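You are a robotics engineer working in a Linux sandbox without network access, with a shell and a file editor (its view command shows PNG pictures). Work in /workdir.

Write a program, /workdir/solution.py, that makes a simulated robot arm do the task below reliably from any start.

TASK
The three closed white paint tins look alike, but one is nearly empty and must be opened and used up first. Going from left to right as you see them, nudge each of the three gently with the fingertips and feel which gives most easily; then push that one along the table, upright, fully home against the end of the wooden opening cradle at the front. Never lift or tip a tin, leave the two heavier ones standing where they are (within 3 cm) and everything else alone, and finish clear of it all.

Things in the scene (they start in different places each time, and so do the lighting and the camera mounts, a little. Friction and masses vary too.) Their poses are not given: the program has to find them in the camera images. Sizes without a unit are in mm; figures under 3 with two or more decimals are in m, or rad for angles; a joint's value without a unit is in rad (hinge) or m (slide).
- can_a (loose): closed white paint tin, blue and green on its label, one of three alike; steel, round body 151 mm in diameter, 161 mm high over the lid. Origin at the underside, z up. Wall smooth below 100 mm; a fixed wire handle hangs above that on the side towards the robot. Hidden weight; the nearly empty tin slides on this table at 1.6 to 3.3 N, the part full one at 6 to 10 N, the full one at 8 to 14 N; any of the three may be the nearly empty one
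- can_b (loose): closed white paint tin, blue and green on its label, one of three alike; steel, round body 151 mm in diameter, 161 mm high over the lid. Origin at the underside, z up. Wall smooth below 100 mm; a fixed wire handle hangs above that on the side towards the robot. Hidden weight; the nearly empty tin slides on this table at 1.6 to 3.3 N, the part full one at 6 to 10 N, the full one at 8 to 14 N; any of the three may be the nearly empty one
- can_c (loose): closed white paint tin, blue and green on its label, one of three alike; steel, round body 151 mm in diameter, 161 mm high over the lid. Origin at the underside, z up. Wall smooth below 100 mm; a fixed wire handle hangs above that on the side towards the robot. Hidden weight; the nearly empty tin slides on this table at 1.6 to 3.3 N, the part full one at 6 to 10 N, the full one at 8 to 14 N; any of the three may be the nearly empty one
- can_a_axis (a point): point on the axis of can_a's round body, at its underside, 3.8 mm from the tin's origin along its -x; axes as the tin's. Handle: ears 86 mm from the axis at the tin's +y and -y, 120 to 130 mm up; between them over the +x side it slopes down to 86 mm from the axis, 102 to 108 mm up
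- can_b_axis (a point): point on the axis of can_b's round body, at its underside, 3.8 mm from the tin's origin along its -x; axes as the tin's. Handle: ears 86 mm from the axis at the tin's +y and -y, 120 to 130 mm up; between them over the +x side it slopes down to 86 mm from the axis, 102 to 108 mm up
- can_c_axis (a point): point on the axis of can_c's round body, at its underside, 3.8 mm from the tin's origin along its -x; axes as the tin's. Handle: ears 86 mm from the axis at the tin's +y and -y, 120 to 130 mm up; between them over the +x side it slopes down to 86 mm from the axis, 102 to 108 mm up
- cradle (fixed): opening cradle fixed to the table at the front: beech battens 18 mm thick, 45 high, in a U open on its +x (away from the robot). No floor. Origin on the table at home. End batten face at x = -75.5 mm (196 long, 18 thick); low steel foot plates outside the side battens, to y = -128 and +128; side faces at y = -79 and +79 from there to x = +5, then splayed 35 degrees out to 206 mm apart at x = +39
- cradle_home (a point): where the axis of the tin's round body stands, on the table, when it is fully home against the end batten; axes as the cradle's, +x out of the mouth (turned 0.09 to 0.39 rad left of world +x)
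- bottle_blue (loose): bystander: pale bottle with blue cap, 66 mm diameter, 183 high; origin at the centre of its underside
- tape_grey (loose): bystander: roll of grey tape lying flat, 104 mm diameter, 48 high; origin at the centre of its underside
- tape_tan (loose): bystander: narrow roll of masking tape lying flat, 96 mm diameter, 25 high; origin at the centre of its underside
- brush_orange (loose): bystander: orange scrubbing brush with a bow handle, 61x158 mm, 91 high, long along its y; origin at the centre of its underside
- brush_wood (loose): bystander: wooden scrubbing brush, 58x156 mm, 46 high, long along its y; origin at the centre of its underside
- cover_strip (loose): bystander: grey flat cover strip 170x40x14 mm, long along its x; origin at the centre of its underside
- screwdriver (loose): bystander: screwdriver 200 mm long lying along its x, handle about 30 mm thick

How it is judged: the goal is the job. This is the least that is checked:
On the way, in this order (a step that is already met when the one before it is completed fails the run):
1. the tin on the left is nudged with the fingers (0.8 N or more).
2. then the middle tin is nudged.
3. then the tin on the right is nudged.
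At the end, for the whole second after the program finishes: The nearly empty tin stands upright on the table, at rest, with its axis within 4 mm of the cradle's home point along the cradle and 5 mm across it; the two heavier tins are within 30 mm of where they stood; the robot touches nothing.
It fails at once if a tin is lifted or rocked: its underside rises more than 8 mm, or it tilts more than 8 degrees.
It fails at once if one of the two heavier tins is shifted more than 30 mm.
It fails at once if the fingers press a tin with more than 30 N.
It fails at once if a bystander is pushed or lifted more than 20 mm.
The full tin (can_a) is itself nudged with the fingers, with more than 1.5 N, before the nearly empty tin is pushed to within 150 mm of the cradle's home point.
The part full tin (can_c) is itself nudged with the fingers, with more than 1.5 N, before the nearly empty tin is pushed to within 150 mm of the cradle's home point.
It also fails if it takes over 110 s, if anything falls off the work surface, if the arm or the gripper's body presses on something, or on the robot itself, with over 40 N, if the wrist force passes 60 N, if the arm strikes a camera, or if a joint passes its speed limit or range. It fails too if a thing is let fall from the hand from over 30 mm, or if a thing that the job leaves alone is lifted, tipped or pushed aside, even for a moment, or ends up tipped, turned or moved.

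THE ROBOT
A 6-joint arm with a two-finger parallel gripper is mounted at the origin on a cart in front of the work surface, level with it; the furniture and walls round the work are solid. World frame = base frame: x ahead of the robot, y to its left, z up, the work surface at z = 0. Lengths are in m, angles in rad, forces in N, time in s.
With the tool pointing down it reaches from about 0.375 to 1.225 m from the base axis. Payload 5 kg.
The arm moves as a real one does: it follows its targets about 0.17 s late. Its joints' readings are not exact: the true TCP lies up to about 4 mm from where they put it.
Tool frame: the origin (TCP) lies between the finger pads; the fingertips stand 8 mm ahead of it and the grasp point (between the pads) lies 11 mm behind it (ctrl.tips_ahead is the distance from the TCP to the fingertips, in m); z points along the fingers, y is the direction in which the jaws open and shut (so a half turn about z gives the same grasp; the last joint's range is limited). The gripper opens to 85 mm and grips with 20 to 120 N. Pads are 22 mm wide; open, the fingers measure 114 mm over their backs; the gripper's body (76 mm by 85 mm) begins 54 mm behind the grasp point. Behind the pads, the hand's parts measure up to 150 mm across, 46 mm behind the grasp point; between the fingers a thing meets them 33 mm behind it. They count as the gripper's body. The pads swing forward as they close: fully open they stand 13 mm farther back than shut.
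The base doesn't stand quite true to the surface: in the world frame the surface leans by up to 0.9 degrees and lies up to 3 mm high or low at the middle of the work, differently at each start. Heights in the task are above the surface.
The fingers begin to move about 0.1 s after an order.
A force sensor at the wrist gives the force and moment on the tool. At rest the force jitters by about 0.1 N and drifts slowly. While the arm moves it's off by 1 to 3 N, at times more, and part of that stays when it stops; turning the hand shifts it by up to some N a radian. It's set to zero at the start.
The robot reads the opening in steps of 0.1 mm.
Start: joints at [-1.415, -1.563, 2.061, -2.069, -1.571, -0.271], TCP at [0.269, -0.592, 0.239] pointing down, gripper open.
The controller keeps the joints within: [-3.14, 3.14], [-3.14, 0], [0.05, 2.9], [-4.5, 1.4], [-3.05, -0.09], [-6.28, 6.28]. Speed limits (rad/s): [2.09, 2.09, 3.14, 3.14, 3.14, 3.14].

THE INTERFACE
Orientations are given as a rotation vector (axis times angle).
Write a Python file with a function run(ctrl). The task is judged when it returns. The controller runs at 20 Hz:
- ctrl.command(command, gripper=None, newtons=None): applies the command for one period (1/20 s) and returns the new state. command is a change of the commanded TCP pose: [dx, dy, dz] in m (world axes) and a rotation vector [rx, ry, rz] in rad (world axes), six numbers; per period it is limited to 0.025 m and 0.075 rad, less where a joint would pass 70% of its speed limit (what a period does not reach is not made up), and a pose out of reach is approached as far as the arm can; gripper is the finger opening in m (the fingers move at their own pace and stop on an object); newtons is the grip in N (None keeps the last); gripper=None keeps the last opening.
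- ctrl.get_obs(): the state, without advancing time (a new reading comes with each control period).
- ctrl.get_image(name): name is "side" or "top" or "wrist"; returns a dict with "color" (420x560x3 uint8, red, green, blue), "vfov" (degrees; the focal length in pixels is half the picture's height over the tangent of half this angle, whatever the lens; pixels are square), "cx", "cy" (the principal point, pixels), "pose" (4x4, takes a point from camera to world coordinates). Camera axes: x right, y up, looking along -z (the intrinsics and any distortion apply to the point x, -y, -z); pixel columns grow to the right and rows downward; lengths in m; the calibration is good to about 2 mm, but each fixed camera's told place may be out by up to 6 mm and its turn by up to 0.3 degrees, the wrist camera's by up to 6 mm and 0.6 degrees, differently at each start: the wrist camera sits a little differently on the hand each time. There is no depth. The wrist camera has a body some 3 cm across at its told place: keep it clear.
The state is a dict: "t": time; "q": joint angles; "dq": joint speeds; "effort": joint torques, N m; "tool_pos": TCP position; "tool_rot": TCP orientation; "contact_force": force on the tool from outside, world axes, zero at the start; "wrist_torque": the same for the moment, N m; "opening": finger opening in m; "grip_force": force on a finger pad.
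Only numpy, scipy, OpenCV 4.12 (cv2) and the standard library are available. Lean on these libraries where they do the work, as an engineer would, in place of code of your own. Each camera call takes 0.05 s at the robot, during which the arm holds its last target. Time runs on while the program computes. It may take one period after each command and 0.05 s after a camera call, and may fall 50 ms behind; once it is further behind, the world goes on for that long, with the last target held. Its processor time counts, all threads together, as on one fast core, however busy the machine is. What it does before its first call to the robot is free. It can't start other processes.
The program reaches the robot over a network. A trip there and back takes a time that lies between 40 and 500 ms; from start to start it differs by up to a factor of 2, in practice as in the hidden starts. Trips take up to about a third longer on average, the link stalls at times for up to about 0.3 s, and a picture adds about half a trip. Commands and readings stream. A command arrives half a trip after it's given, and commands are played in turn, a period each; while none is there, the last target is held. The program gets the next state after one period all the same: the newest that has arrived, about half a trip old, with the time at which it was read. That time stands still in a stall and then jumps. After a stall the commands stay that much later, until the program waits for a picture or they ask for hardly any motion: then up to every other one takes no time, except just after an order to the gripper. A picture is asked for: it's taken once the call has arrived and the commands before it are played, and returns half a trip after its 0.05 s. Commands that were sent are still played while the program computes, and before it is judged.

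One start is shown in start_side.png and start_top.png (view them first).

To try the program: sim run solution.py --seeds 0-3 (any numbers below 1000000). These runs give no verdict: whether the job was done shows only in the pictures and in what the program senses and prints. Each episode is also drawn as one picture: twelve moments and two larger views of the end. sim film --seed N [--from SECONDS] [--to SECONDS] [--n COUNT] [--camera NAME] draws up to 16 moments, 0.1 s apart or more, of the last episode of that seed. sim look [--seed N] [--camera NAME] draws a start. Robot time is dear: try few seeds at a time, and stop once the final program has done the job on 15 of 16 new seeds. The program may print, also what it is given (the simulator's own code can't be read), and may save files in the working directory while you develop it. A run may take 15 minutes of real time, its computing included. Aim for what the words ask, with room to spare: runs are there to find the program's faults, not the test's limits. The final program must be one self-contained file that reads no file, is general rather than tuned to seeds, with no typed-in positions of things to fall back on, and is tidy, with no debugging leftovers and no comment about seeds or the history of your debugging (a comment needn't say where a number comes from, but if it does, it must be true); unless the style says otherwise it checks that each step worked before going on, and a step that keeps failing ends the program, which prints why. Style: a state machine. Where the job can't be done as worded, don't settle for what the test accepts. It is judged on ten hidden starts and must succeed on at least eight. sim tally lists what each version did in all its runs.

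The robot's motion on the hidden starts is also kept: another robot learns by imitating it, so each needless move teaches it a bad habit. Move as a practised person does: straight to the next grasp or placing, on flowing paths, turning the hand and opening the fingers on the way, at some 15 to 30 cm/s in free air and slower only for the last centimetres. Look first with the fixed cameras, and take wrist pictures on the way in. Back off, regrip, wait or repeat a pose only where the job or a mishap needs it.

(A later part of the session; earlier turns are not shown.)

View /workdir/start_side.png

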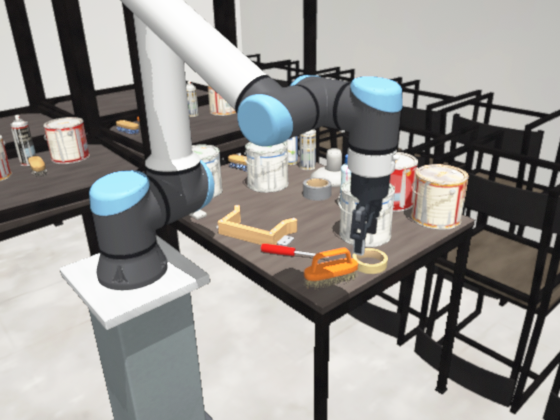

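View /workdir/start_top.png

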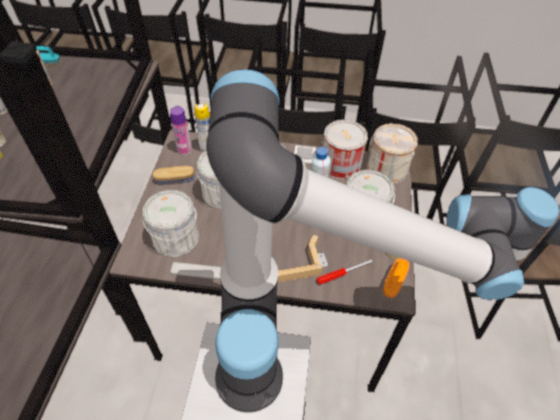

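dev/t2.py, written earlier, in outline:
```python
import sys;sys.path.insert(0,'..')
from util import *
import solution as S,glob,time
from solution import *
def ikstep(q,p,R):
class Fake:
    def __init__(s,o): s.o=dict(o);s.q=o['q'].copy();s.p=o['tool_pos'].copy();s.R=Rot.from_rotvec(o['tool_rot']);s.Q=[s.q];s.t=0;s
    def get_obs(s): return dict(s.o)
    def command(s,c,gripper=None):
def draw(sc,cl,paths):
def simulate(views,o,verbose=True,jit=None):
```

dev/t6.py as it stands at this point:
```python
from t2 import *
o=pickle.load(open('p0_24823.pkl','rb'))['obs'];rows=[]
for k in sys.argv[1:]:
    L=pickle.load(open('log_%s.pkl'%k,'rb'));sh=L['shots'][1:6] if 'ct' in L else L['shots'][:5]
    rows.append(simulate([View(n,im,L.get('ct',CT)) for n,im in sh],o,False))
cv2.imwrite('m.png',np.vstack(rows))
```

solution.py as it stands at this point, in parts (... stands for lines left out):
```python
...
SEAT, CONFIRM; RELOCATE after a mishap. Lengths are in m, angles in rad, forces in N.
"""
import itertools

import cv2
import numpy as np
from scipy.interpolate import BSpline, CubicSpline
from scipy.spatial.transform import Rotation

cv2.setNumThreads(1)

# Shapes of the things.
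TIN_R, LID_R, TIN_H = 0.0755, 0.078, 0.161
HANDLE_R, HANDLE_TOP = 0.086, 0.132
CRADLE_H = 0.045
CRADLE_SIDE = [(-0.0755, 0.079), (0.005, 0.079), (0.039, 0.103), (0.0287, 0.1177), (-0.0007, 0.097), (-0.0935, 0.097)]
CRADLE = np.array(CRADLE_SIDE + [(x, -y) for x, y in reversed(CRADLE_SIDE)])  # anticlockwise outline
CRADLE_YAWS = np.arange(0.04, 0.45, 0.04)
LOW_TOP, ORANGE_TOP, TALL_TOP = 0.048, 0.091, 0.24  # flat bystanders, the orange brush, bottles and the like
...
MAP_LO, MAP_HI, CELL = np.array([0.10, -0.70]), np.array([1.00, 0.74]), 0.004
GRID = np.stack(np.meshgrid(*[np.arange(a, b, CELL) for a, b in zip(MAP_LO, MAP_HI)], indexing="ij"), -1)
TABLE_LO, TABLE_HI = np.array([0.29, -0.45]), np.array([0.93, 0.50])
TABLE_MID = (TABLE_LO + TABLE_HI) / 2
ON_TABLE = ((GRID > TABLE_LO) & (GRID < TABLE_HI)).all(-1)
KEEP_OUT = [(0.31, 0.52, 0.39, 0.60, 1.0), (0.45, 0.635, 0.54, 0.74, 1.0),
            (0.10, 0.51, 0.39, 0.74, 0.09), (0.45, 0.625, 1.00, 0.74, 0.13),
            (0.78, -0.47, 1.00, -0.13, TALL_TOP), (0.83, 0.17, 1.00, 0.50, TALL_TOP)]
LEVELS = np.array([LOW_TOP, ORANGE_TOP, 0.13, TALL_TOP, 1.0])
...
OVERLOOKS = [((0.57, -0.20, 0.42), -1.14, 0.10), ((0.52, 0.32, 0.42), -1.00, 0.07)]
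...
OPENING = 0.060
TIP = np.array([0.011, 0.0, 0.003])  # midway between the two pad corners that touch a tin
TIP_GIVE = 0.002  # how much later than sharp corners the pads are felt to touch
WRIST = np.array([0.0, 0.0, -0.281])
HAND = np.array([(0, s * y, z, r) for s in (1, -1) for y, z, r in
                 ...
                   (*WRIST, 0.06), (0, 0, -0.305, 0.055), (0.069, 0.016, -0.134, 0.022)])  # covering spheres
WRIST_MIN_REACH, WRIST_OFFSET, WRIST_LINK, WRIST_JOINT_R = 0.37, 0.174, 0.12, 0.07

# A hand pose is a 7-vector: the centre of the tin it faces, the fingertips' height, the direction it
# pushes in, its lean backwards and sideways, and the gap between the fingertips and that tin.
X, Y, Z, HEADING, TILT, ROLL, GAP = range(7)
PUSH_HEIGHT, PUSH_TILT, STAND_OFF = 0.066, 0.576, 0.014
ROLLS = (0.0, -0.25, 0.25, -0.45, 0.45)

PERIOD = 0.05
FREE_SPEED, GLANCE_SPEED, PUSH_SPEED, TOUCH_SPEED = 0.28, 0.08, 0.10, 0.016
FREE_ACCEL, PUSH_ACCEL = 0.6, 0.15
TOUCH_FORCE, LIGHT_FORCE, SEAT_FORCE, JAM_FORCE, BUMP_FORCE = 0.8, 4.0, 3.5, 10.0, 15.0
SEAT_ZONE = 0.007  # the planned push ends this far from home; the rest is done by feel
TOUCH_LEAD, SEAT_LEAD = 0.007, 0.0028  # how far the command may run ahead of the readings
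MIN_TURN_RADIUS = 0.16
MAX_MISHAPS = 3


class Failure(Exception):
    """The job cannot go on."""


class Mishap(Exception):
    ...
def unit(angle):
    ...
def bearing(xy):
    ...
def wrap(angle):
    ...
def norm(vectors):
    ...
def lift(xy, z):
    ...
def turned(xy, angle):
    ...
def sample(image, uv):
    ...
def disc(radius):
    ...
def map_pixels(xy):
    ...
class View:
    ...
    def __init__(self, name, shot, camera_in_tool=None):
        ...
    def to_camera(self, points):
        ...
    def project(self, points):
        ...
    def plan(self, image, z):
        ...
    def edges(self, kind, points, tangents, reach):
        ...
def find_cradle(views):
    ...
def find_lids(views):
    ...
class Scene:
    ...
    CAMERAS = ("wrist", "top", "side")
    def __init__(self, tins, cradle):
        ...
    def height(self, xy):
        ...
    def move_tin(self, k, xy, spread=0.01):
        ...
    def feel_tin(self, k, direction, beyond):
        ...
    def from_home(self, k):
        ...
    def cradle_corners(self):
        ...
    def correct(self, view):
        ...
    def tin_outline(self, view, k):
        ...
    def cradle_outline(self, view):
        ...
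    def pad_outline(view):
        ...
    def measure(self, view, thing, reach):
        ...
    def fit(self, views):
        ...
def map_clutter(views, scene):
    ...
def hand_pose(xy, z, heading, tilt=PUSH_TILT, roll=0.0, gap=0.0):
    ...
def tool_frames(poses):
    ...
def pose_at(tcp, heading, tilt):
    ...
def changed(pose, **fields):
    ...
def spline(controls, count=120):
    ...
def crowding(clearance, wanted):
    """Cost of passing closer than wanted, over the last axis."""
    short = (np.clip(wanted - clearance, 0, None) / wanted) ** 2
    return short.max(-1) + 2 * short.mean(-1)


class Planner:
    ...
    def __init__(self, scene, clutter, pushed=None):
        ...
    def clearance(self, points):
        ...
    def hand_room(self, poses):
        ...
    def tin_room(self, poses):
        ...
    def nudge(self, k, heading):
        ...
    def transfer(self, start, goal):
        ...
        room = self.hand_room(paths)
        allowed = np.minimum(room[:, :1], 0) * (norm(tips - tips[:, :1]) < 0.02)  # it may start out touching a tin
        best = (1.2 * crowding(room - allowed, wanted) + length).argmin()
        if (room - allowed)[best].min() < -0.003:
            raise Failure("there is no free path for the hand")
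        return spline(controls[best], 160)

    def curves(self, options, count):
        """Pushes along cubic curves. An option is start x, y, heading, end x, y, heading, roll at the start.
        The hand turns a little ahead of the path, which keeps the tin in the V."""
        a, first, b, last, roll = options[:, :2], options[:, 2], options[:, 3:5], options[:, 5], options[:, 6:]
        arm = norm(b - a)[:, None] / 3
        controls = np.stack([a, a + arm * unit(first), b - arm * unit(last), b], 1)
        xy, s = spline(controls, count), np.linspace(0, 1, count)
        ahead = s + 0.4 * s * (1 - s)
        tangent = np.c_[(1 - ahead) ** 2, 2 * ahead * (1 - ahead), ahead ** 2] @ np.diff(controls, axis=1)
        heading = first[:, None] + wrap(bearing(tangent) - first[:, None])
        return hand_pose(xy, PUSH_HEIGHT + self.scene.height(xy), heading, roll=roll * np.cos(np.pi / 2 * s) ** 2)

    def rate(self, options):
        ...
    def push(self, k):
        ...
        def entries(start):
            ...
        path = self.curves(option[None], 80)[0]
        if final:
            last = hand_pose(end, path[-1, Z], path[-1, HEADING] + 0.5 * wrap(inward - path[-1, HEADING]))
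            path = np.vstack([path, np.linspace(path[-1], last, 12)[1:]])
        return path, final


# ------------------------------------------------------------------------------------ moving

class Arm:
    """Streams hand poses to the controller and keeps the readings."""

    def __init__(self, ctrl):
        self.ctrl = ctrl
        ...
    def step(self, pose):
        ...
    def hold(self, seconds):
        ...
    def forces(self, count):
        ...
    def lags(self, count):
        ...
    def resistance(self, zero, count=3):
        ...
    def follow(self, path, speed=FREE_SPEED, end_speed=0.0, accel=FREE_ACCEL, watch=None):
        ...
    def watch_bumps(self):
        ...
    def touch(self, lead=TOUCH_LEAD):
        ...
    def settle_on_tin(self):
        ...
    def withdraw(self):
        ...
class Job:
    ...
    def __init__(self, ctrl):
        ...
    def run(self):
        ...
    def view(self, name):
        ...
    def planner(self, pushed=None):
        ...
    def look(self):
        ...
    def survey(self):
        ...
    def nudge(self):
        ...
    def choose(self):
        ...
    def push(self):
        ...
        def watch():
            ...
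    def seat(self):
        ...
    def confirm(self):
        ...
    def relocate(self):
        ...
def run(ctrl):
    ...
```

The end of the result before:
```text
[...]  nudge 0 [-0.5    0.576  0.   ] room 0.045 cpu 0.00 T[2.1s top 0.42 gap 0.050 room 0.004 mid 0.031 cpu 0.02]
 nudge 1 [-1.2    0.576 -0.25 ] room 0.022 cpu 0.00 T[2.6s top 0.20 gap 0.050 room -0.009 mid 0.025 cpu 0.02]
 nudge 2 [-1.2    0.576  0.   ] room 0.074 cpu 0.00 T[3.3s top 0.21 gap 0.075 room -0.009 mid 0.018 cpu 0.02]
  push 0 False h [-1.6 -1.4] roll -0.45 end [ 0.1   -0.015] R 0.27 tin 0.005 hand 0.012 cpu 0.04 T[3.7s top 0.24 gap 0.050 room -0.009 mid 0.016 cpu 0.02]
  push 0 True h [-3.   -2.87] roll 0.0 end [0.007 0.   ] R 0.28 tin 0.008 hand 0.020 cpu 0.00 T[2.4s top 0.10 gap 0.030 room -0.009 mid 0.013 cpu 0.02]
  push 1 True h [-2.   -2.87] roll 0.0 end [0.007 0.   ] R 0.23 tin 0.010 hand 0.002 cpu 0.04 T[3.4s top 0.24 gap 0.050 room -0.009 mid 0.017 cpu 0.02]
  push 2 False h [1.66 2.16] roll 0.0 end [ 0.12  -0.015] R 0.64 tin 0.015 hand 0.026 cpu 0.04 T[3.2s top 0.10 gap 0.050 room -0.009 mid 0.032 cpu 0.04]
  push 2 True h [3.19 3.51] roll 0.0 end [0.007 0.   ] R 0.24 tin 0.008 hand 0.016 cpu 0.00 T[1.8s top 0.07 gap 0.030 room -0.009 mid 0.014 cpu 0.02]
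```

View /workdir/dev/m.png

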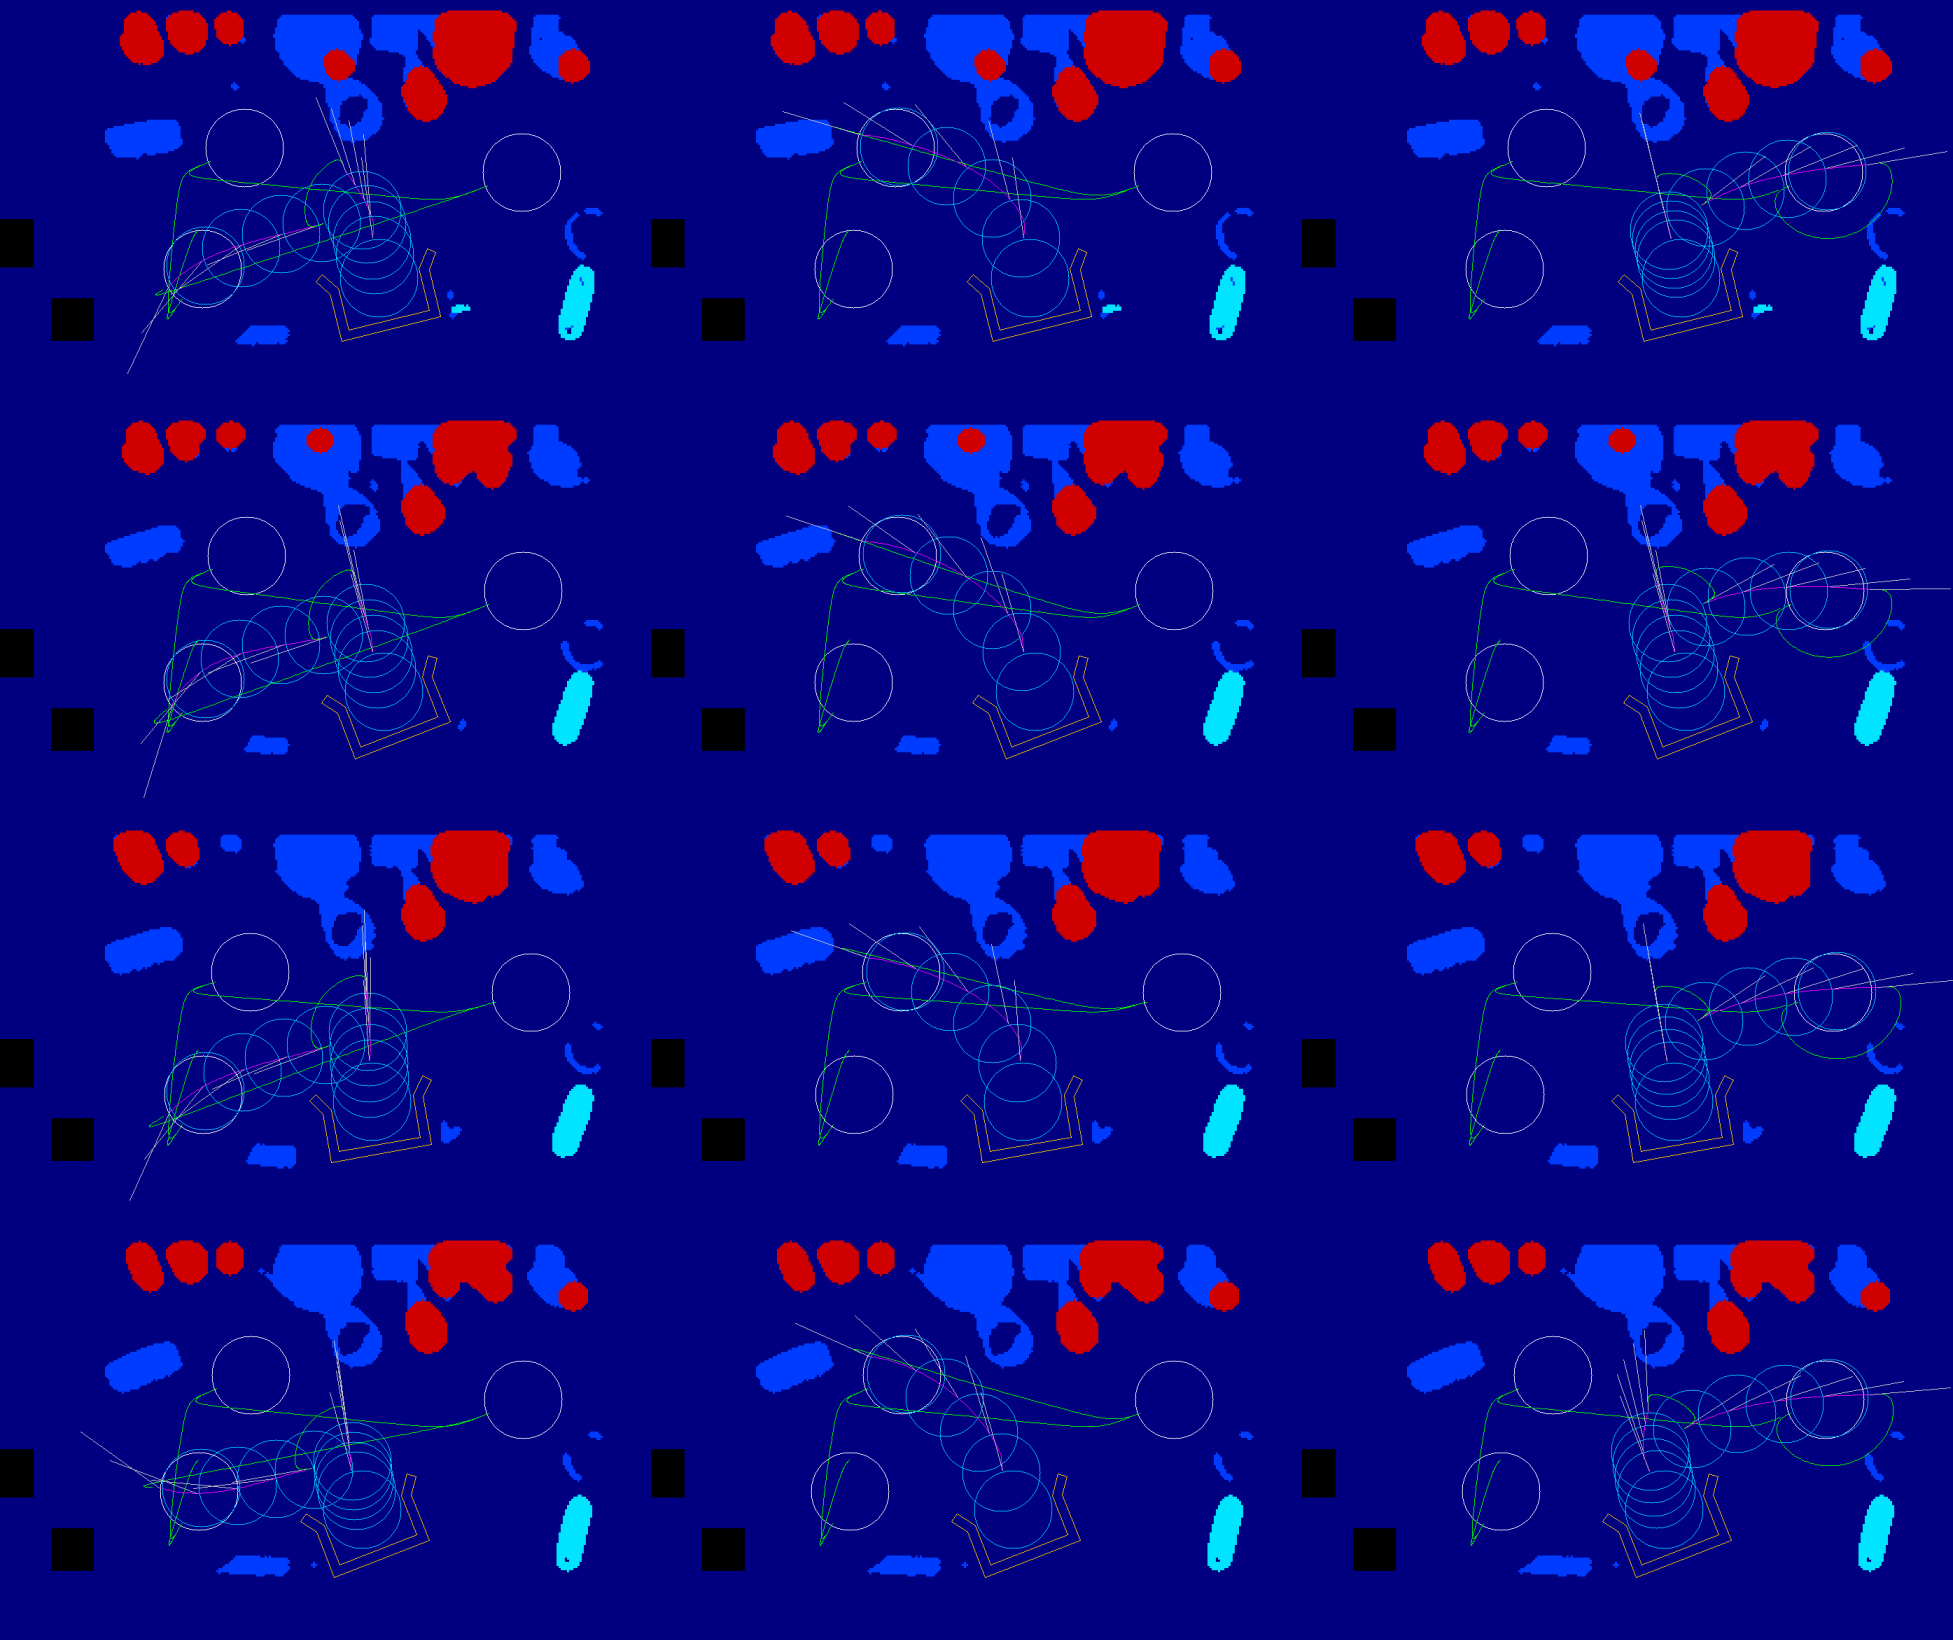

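```bash
cd /workdir; python3 - <<'E'
s=open('solution.py').read()
def rep(a,b):
    global s
    assert s.count(a)==1,(a,s.count(a)); s=s.replace(a,b)
a=s.index('    def curves(');b=s.index('# ------------------------------------------------------------------------------------ moving')
s=s[:a]+'''    def strokes(self, start, end, first, last, roll, count):
        """Pushes along cubic curves, from heading first to heading last, the sideways lean fading out.
        The hand turns a little ahead of the path, which keeps the tin in the V."""
        handle = norm(end - start)[..., None] / 3
        controls = np.stack(np.broadcast_arrays(start, start + handle * unit(first), end - handle * unit(last), end), 1)
        xy, s = spline(controls, count), np.linspace(0, 1, count)
        ahead = s + 0.4 * s * (1 - s)
        tangent = np.c_[(1 - ahead) ** 2, 2 * ahead * (1 - ahead), ahead ** 2] @ np.diff(controls, axis=1)
        heading = first[:, None] + wrap(bearing(tangent) - first[:, None])
        return hand_pose(xy, PUSH_HEIGHT + self.scene.height(xy), heading, roll=roll[:, None] * np.cos(np.pi / 2 * s) ** 2)

    def stroke_cost(self, poses):
        steps = norm(np.diff(poses[..., :2], axis=1))
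        bend = abs(np.diff(poses[..., HEADING], axis=1)) / (steps + 1e-6) * MIN_TURN_RADIUS
        return (crowding(self.tin_room(poses)[:, 1:], 0.022) + crowding(self.hand_room(poses), 0.03)
                + 3 * crowding(2 - bend, 1) + 0.3 * (bend ** 2).mean(1) + steps.sum(1) + 0.6 * abs(poses[:, 0, ROLL]))

    def best_route(self, route, bounds):
        """Tune a route (parameters to a list of strokes). Returns its cost and its first stroke."""
        result = differential_evolution(lambda p: sum(map(self.stroke_cost, route(p, 14))), bounds, maxiter=18, popsize=10,
                                        tol=0, rng=0, polish=False, vectorized=True, updating="deferred")
        return result.fun, route(result.x[:, None], 80)[0][0]

    def push(self, k):
        """The next stroke for tin k and whether it ends in the cradle. If one stroke would bend too
        sharply or crowd something, it ends before the mouth, to be followed by one from behind."""
        tin, home, yaw = self.scene.tins[k], self.scene.cradle[:2], self.scene.cradle[2]
        inward, (depth, across) = yaw - np.pi, self.scene.from_home(k)
        mouth, end = home + 0.035 * unit(yaw), home + SEAT_ZONE * unit(yaw)
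        if depth < 0.06 and abs(across) < 0.03:
            xy = np.linspace(tin, end, 30)
            return hand_pose(xy, PUSH_HEIGHT + self.scene.height(xy), inward), True

        def direct(p, count, start=tin):
            return [self.strokes(start, mouth, bearing(mouth - start) + p[0], inward + p[1], p[2], count)]

        def staged(p, count):
            stage = home + turned(p[:2].T, yaw)
            line = bearing(stage - tin)
            return ([self.strokes(tin, stage, line + p[2], line + p[3], p[4], count)]
                    + direct([p[5], p[6], 0 * p[6]], count, stage))

        swerve, skew, roll = (-0.5, 0.5), (-0.2, 0.2), (min(ROLLS), max(ROLLS))
        (cost, path), final = self.best_route(direct, [swerve, skew, roll]), True
        if cost > 2 * STROKE_COST and norm(tin - home) > 0.19:
            other_cost, other = self.best_route(staged, [(0.09, 0.16), (-0.03, 0.03), swerve, swerve, roll, swerve, skew])
            if other_cost + STROKE_COST < cost:
                path, final = other, False
        if self.hand_room(path).min() < 0 or self.tin_room(path[None, 8:]).min() < -0.004:
            raise Failure("there is no free way for the tin to the cradle")
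        if final:
            last = hand_pose(end, path[-1, Z], path[-1, HEADING] + 0.5 * wrap(inward - path[-1, HEADING]))
            path = np.vstack([path, np.linspace(path[-1], last, 12)[1:]])
        return path, final


'''+s[b:]
rep("from scipy.spatial","from scipy.optimize import differential_evolution\nfrom scipy.spatial")
rep("MIN_TURN_RADIUS = 0.16\n","MIN_TURN_RADIUS = 0.16  # on a sharper turn the tin rolls out of the V\nSTROKE_COST = 1.2  # what an extra stroke counts against a route\n")
rep("    return short.max(-1) + 2 * short.mean(-1)","    return short.max(-1) + 3 * short.max(-1) ** 2 + 2 * short.mean(-1)")
open('solution.py','w').write(s)
E
cd dev; OPENBLAS_NUM_THREADS=1 python3 t6.py 24823 84767 96776 68089 | grep -v nudge
cat > mc.py <<'E'
from t2 import *
import t2,io,contextlib
o=pickle.load(open('p0_24823.pkl','rb'))['obs'];rng=np.random.default_rng(int(sys.argv[1]))
for k in sys.argv[2:]:
  L=pickle.load(open('log_%s.pkl'%k,'rb'));sh=L['shots'][1:6] if 'ct' in L else L['shots'][:5]
  V=[View(n,im,L.get('ct',CT)) for n,im in sh]
  for i in range(5):
    nominal=np.array([.445,.312,.675,.225,.625,-.30,.418,-.015,.24])
    sc=Scene(find_lids(V[1:]),find_cradle(V[:2]));sc.fit(V)
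    for v in V: v.pose=v.told
    want=nominal+rng.uniform(-1,1,9)*[.02,.02,.016,.016,.02,.02,.012,.022,.15]
    print('LAYOUT',k,want.round(3))
    try: simulate(V,o,False,want-sc.state[:9])
    except Failure as e: print('FAIL',e)
    for v in V: v.pose=v.told
E
for i in 1 2 3 4; do OPENBLAS_NUM_THREADS=1 python3 mc.py $i 24823 84767 96776 68089 > mc$i.txt & done; wait; cat mc?.txt > mc.txt; grep -c LAYOUT mc.txt; grep -B3 FAIL mc.txt | cut -c1-170
cat > mcs.py <<'E'
import re,numpy as np,collections
D=collections.defaultdict(list)
for l in open('mc.txt'):
    m=re.match(r'\s+push (\d) (\w+).*R (\S+) tin (\S+) hand (\S+) cpu (\S+).*mid (\S+)',l)
    if m: D['push',m[1],m[2]].append([float(x) for x in m.groups()[2:]])
    m=re.match(r'\s+nudge (\d).*?room (\S+).*mid (\S+)',l)
    if m: D['nudge',m[1]].append([float(x) for x in m.groups()[1:]])
for k,v in sorted(D.items()): print(k,len(v),*np.percentile(v,[0,10,50],axis=0).round(3))
E
python3 mcs.py
```

```text
fit 0.121860264 0.038761495000000035 [175 129 169 288] [ 0.446   0.3117  0.6755  0.2324  0.6293 -0.2956] [ 0.4217 -0.0251  0.2415] [ 0.0001 -0.0079 -0.0074]
  push 0 False h [-0.98 -1.38] roll 0.44274462753326477 end [0.123 0.005] R 0.21 tin 0.015 hand 0.018 cpu 0.20 T[3.7s top 0.24 gap 0.075 room -0.009 mid 0.027 cpu 0.02]
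  push 0 True h [-2.79 -2.9 ] roll 0.015739518683356657 end [ 0.007 -0.   ] R 0.71 tin 0.009 hand 0.023 cpu 0.05 T[2.2s top 0.10 gap 0.030 room -0.009 mid 0.016 cpu 0.02]
  push 1 True h [-1.97 -2.88] roll 0.04187246633744809 end [ 0.007 -0.   ] R 0.33 tin 0.010 hand 0.029 cpu 0.05 T[3.3s top 0.24 gap 0.050 room -0.009 mid 0.019 cpu 0.02]
  push 2 False h [1.82 2.26] roll -0.018907812185306374 end [0.105 0.003] R 0.42 tin 0.019 hand 0.034 cpu 0.19 T[3.4s top 0.10 gap 0.050 room -0.009 mid 0.032 cpu 0.04]
  push 2 True h [3.47 3.39] roll -0.0004694593530887914 end [ 0.007 -0.   ] R 0.72 tin 0.008 hand 0.029 cpu 0.05 T[1.9s top 0.07 gap 0.030 room -0.009 mid 0.012 cpu 0.02]
fit 0.11861646799999992 0.03606792999999975 [171 122 185 282] [ 0.439   0.3116  0.6806  0.2281  0.6128 -0.2984] [ 0.4154 -0.0353  0.3707] [ 0.0022 -0.0008  0.0038]
  push 0 False h [-1.   -1.28] roll 0.4169312105589145 end [ 0.146 -0.013] R 0.30 tin 0.021 hand 0.023 cpu 0.20 T[3.8s top 0.24 gap 0.075 room -0.009 mid 0.025 cpu 0.02]
  push 0 True h [-2.91 -2.82] roll 0.0004062640067001633 end [ 0.007 -0.   ] R 0.58 tin 0.008 hand 0.030 cpu 0.05 T[2.4s top 0.10 gap 0.030 room -0.009 mid 0.016 cpu 0.02]
  push 1 True h [-1.98 -2.81] roll 0.07782633488595783 end [ 0.007 -0.   ] R 0.38 tin 0.012 hand 0.028 cpu 0.05 T[3.4s top 0.24 gap 0.050 room -0.009 mid 0.021 cpu 0.02]
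  push 2 False h [1.71 1.75] roll -0.003263688372834328 end [ 0.154 -0.023] R 6.90 tin 0.024 hand 0.040 cpu 0.19 T[3.3s top 0.10 gap 0.050 room -0.009 mid 0.032 cpu 0.04]
  push 2 True h [3.29 3.44] roll 3.8265641355461626e-05 end [ 0.007 -0.   ] R 0.38 tin 0.008 hand 0.039 cpu 0.05 T[2.3s top 0.10 gap 0.030 room -0.009 mid 0.016 cpu 0.02]
fit 0.10616945399999977 0.0253316890000006 [161 136 179 287] [ 0.4347  0.3109  0.6676  0.2208  0.6298 -0.3137] [ 0.4147 -0.0125  0.1738] [-0.0005  0.0102 -0.0055]
  push 0 False h [-1.03 -1.  ] roll 0.44837113300095965 end [ 0.159 -0.006] R 0.29 tin 0.010 hand 0.024 cpu 0.18 T[3.8s top 0.24 gap 0.075 room -0.009 mid 0.023 cpu 0.02]
  push 0 True h [-3.02 -2.98] roll 0.000566810335075052 end [ 0.007 -0.   ] R 2.31 tin 0.010 hand 0.033 cpu 0.04 T[2.8s top 0.17 gap 0.030 room -0.009 mid 0.016 cpu 0.02]
  push 1 True h [-2.01 -2.92] roll 0.047412716820860824 end [ 0.007 -0.   ] R 0.33 tin 0.013 hand 0.029 cpu 0.04 T[3.3s top 0.24 gap 0.050 room -0.009 mid 0.019 cpu 0.02]
  push 2 False h [1.8 1.8] roll 0.0009450711460719296 end [ 0.144 -0.009] R 5.05 tin 0.035 hand 0.045 cpu 0.19 T[3.4s top 0.10 gap 0.050 room -0.009 mid 0.032 cpu 0.04]
  push 2 True h [3.21 3.29] roll 0.0008022549891235742 end [ 0.007 -0.   ] R 1.17 tin 0.010 hand 0.040 cpu 0.05 T[2.2s top 0.10 gap 0.030 room -0.009 mid 0.016 cpu 0.02]
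fit 0.10904810999999981 0.0313438399999999 [160 113 160 264] [ 0.4597  0.3186  0.6817  0.2195  0.6344 -0.2993] [0.4189 0.0049 0.3727] [ 0.0003 -0.0063 -0.0054]
  push 0 False h [-1.63 -1.07] roll -0.4494527501850467 end [ 0.132 -0.03 ] R 0.22 tin 0.010 hand 0.011 cpu 0.17 T[3.7s top 0.24 gap 0.050 room -0.009 mid 0.015 cpu 0.02]
  push 0 True h [-3.14 -2.87] roll -0.0009485892540153973 end [0.007 0.   ] R 0.29 tin 0.008 hand 0.029 cpu 0.04 T[2.8s top 0.17 gap 0.030 room -0.009 mid 0.016 cpu 0.02]
  push 1 True h [-2.1  -2.86] roll 0.24176669653403368 end [0.007 0.   ] R 0.31 tin 0.010 hand 0.028 cpu 0.04 T[3.3s top 0.24 gap 0.050 room -0.009 mid 0.013 cpu 0.02]
  push 2 False h [1.65 2.05] roll 0.005767198305598953 end [ 0.13  -0.029] R 0.81 tin 0.019 hand 0.029 cpu 0.19 T[3.2s top 0.10 gap 0.050 room -0.009 mid 0.032 cpu 0.04]
  push 2 True h [3.15 3.42] roll -0.00116527913790338 end [0.007 0.   ] R 0.30 tin 0.008 hand 0.028 cpu 0.05 T[1.8s top 0.10 gap 0.030 room -0.009 mid 0.016 cpu 0.02]
80
 nudge 0 [-0.5    0.576  0.   ] room 0.046 cpu 0.00 T[2.1s top 0.42 gap 0.050 room 0.004 mid 0.030 cpu 0.02]
 nudge 1 [-1.2    0.576 -0.25 ] room 0.014 cpu 0.00 T[2.6s top 0.20 gap 0.050 room -0.009 mid 0.025 cpu 0.02]
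 nudge 2 [-1.2    0.576  0.   ] room 0.092 cpu 0.00 T[3.3s top 0.21 gap 0.075 room -0.009 mid 0.018 cpu 0.02]
FAIL there is no free way for the tin to the cradle
--
 nudge 0 [-0.5    0.576  0.   ] room 0.043 cpu 0.00 T[2.1s top 0.42 gap 0.050 room 0.004 mid 0.033 cpu 0.02]
 nudge 1 [0.2   0.576 0.45 ] room 0.024 cpu 0.00 T[2.5s top 0.21 gap 0.050 room -0.009 mid 0.023 cpu 0.02]
 nudge 2 [0.1   0.576 0.   ] room 0.041 cpu 0.00 T[2.5s top 0.10 gap 0.050 room -0.009 mid 0.021 cpu 0.02]
FAIL there is no free way for the tin to the cradle
--
 nudge 0 [-0.5    0.576  0.   ] room 0.053 cpu 0.00 T[2.1s top 0.42 gap 0.050 room 0.004 mid 0.031 cpu 0.02]
 nudge 1 [-1.2    0.576 -0.25 ] room 0.019 cpu 0.00 T[2.5s top 0.20 gap 0.050 room -0.009 mid 0.023 cpu 0.02]
 nudge 2 [-1.2    0.576  0.   ] room 0.083 cpu 0.00 T[3.3s top 0.21 gap 0.075 room -0.009 mid 0.018 cpu 0.02]
FAIL there is no free way for the tin to the cradle
--
 nudge 0 [-0.6    0.576  0.   ] room 0.037 cpu 0.00 T[2.1s top 0.42 gap 0.050 room 0.004 mid 0.031 cpu 0.02]
 nudge 1 [-1.2    0.576 -0.25 ] room 0.017 cpu 0.00 T[2.5s top 0.20 gap 0.050 room -0.009 mid 0.026 cpu 0.02]
 nudge 2 [-1.2    0.576  0.   ] room 0.098 cpu 0.00 T[3.3s top 0.21 gap 0.075 room -0.009 mid 0.017 cpu 0.02]
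FAIL there is no free way for the tin to the cradle
--
 nudge 0 [-0.5    0.576  0.   ] room 0.041 cpu 0.00 T[2.1s top 0.42 gap 0.050 room 0.004 mid 0.033 cpu 0.02]
 nudge 1 [-1.2    0.576 -0.45 ] room 0.018 cpu 0.00 T[2.6s top 0.21 gap 0.050 room -0.009 mid 0.024 cpu 0.02]
 nudge 2 [-1.2    0.576  0.   ] room 0.089 cpu 0.00 T[3.4s top 0.24 gap 0.075 room -0.009 mid 0.033 cpu 0.02]
FAIL there is no free way for the tin to the cradle
--
 nudge 0 [-0.5    0.576  0.   ] room 0.037 cpu 0.00 T[2.1s top 0.42 gap 0.050 room 0.004 mid 0.029 cpu 0.02]
 nudge 1 [-1.2    0.576 -0.25 ] room 0.026 cpu 0.00 T[2.6s top 0.20 gap 0.050 room -0.009 mid 0.025 cpu 0.02]
 nudge 2 [-1.2    0.576  0.   ] room 0.085 cpu 0.00 T[3.3s top 0.21 gap 0.075 room -0.009 mid 0.018 cpu 0.02]
FAIL there is no free way for the tin to the cradle
('nudge', '0') 80 [0.031 0.024] [0.035 0.029] [0.046 0.031]
('nudge', '1') 80 [0.011 0.018] [0.018 0.02 ] [0.024 0.025]
('nudge', '2') 80 [0.037 0.016] [0.066 0.018] [0.084 0.02 ]
('push', '0', 'False') 74 [ 0.12  -0.003  0.     0.16   0.001] [0.15  0.002 0.003 0.18  0.013] [0.22  0.012 0.017 0.2   0.02 ]
('push', '0', 'True') 74 [0.18  0.007 0.015 0.04  0.01 ] [0.3   0.008 0.02  0.04  0.014] [0.46  0.008 0.029 0.05  0.016]
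('push', '1', 'True') 74 [0.24  0.009 0.023 0.04  0.013] [0.28  0.009 0.027 0.04  0.015] [0.32  0.01  0.029 0.05  0.019]
('push', '2', 'False') 74 [0.23  0.013 0.021 0.16  0.016] [0.383 0.019 0.029 0.18  0.032] [1.17  0.025 0.037 0.2   0.032]
('push', '2', 'True') 74 [0.27  0.007 0.02  0.04  0.01 ] [0.3   0.008 0.023 0.04  0.013] [0.52  0.008 0.031 0.05  0.016]
```

```bash
cd /workdir/dev; cat > mc2.py <<'E'
from t2 import *
rng=np.random.default_rng(5);L=pickle.load(open('log_68089.pkl','rb'));sh=L['shots'][1:6] if 'ct' in L else L['shots'][:5]
V=[View(n,im,CT) for n,im in sh];sc=Scene(find_lids(V[1:]),find_cradle(V[:2]));sc.fit(V);cl=map_clutter(V,sc)
R=[];I=[]
for i in range(60):
    sc.state[:9]=np.array([.45,.308,.677,.219,.625,-.30,.418,-.015,.24])+rng.uniform(-1,1,9)*[.02,.02,.016,.016,.02,.02,.012,.022,.15]
    P=Planner(sc,cl,0);got=[];f=P.best_route
    P.best_route=lambda *a:(got.append(f(*a)),got[-1])[1]
    try:P.push(0)
    except Failure: pass
    p=got[-1][1];tr=P.tin_room(p[None])[0];hr=P.hand_room(p)
    gap=(norm(sc.cradle_corners()-sc.tins[1]).min()-HANDLE_R-2*TIN_R)/2
    R.append((min(tr.min(),hr.min()),gap,tr.min(),tr.argmin(),hr.min(),hr.argmin(),p[0,3],p[0,4],p[0,5],*sc.tins[0]));I.append(draw(sc.tins,cl,[('cradle',sc.cradle_corners()),('p',p)]))
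R=np.array(R);o=R[:,0].argsort();print(R[o[:12]].round(3));print(np.percentile(R[:,[1,2,4]],[0,10,25,50],axis=0))
cv2.imwrite('m.png',np.hstack([I[i][:,:650] for i in o[:3]]))
E
OPENBLAS_NUM_THREADS=1 python3 mc2.py
```

View /workdir/dev/m.png

```text
[[-0.01   0.013  0.003 45.    -0.01  10.    -1.655  0.576 -0.388  0.458
   0.321]
 [-0.003  0.01  -0.002 44.    -0.003 13.    -1.67   0.576 -0.441  0.459
   0.322]
 [-0.003  0.016  0.007 46.    -0.003 10.    -1.68   0.576 -0.421  0.45
   0.308]
 [-0.001  0.018  0.006 49.    -0.001 13.    -1.733  0.576 -0.448  0.462
   0.32 ]
 [ 0.004  0.02   0.008 41.     0.004 10.    -1.673  0.576 -0.396  0.46
   0.303]
 [ 0.005  0.012  0.005 46.     0.01  14.    -1.662  0.576 -0.448  0.47
   0.314]
 [ 0.005  0.01   0.005 28.     0.01   9.    -1.044  0.576  0.438  0.468
   0.289]
 [ 0.005  0.016  0.007 52.     0.005 15.    -1.702  0.576 -0.447  0.466
   0.323]
 [ 0.007  0.019  0.007 44.     0.013  9.    -1.586  0.576 -0.447  0.465
   0.299]
 [ 0.008  0.03   0.014 42.     0.008  9.    -1.665  0.576 -0.394  0.455
   0.292]
 [ 0.008  0.018  0.008 45.     0.012 14.    -1.643  0.576 -0.444  0.468
   0.325]
 [ 0.008  0.013  0.009 40.     0.008  9.    -1.018  0.576  0.449  0.446
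   0.325]]
[[ 0.0093 -0.0016 -0.0104]
 [ 0.0113  0.0068  0.0074]
 [ 0.0153  0.0087  0.0115]
 [ 0.0212  0.0123  0.0159]]
```

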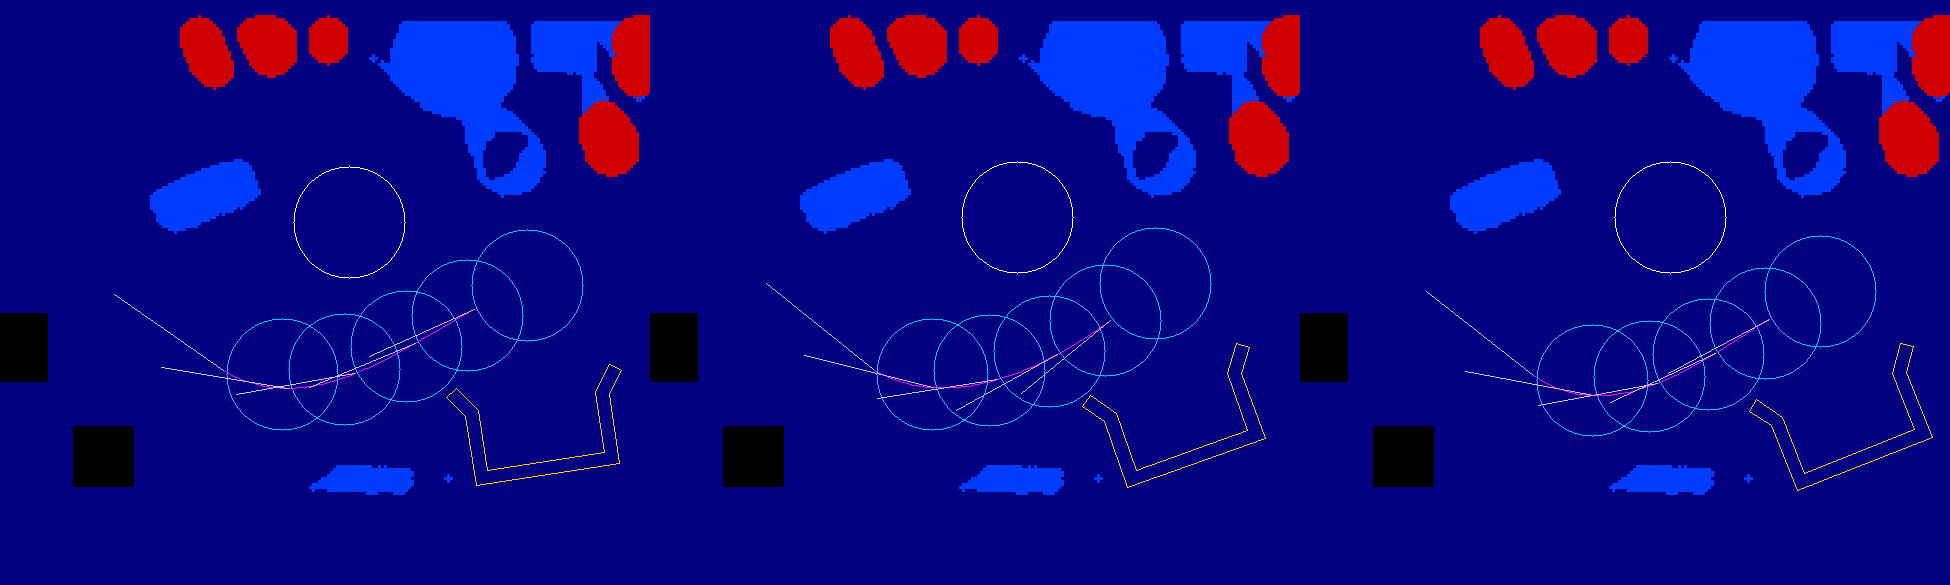

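```bash
cd /workdir; cp solution.py dev/s_a.py; sed -i 's/np.cos(np.pi \/ 2 \* s) \*\* 2)/np.cos(np.pi \/ 2 * s ** 2) ** 2)/' solution.py; cd dev; OPENBLAS_NUM_THREADS=1 python3 mc2.py | cut -c1-100 | grep -v '^   0'; cd ..;  sed -i 's/ROLLS = (0.0, -0.25, 0.25, -0.45, 0.45)/ROLLS = (0.0, -0.25, 0.25, -0.5, 0.5)/; s/maxiter=18/maxiter=24/' solution.py; cd dev; OPENBLAS_NUM_THREADS=1 python3 mc2.py | grep -v '^   0'
```

```text
[[-0.001  0.013 -0.    46.    -0.001 14.    -1.701  0.576 -0.444  0.458
 [-0.001  0.01  -0.001 45.    -0.001 12.    -1.638  0.576 -0.449  0.459
 [ 0.003  0.018  0.003 52.     0.003 14.    -1.703  0.576 -0.445  0.462
 [ 0.005  0.01   0.005 27.     0.011 10.    -1.03   0.576  0.442  0.468
 [ 0.005  0.012  0.005 46.     0.011 11.    -1.596  0.576 -0.441  0.47
 [ 0.006  0.02   0.006 43.     0.011 13.    -1.649  0.576 -0.448  0.46
 [ 0.008  0.016  0.008 50.     0.008 13.    -1.68   0.576 -0.45   0.466
 [ 0.008  0.011  0.008 31.     0.02   6.    -1.056  0.576  0.449  0.468
 [ 0.008  0.012  0.008 50.     0.015  8.    -1.063  0.576  0.449  0.443
 [ 0.009  0.01   0.009 46.     0.018 12.    -0.941  0.576  0.448  0.436
 [ 0.009  0.009  0.009 43.     0.025 67.    -0.903  0.576  0.377  0.457
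 [ 0.009  0.011  0.009 43.     0.018 69.    -0.995  0.576  0.436  0.431
[[ 0.0093 -0.0012 -0.0013]
 [ 0.0113  0.0074  0.0107]
 [ 0.0153  0.0096  0.0134]
 [ 0.0212  0.0128  0.0187]]
[[ 0.     0.01   0.    45.     0.003 13.    -1.554  0.576 -0.498  0.459
 [ 0.001  0.013  0.001 46.     0.002 12.    -1.558  0.576 -0.5    0.458
 [ 0.004  0.018  0.005 51.     0.004 16.    -1.746  0.576 -0.497  0.462
 [ 0.006  0.01   0.006 29.     0.016  8.    -1.086  0.576  0.498  0.468
 [ 0.008  0.02   0.008 41.     0.015 12.    -1.617  0.576 -0.499  0.46
 [ 0.008  0.012  0.008 46.     0.014 14.    -1.673  0.576 -0.495  0.47
 [ 0.008  0.011  0.008 44.     0.025  5.    -1.065  0.576  0.496  0.468
 [ 0.009  0.012  0.009 50.     0.021  9.    -1.072  0.576  0.498  0.443
 [ 0.009  0.01   0.009 46.     0.027 71.    -1.028  0.576  0.499  0.436
 [ 0.009  0.009  0.009 41.     0.028 69.    -1.003  0.576  0.416  0.457
 [ 0.009  0.011  0.009 45.     0.017 10.    -1.044  0.576  0.49   0.446
 [ 0.009  0.016  0.009 50.     0.013 15.    -1.598  0.576 -0.499  0.466
[[0.0093 0.0002 0.002 ]
 [0.0113 0.0078 0.0139]
 [0.0153 0.0109 0.0175]
 [0.0212 0.0138 0.0219]]
```

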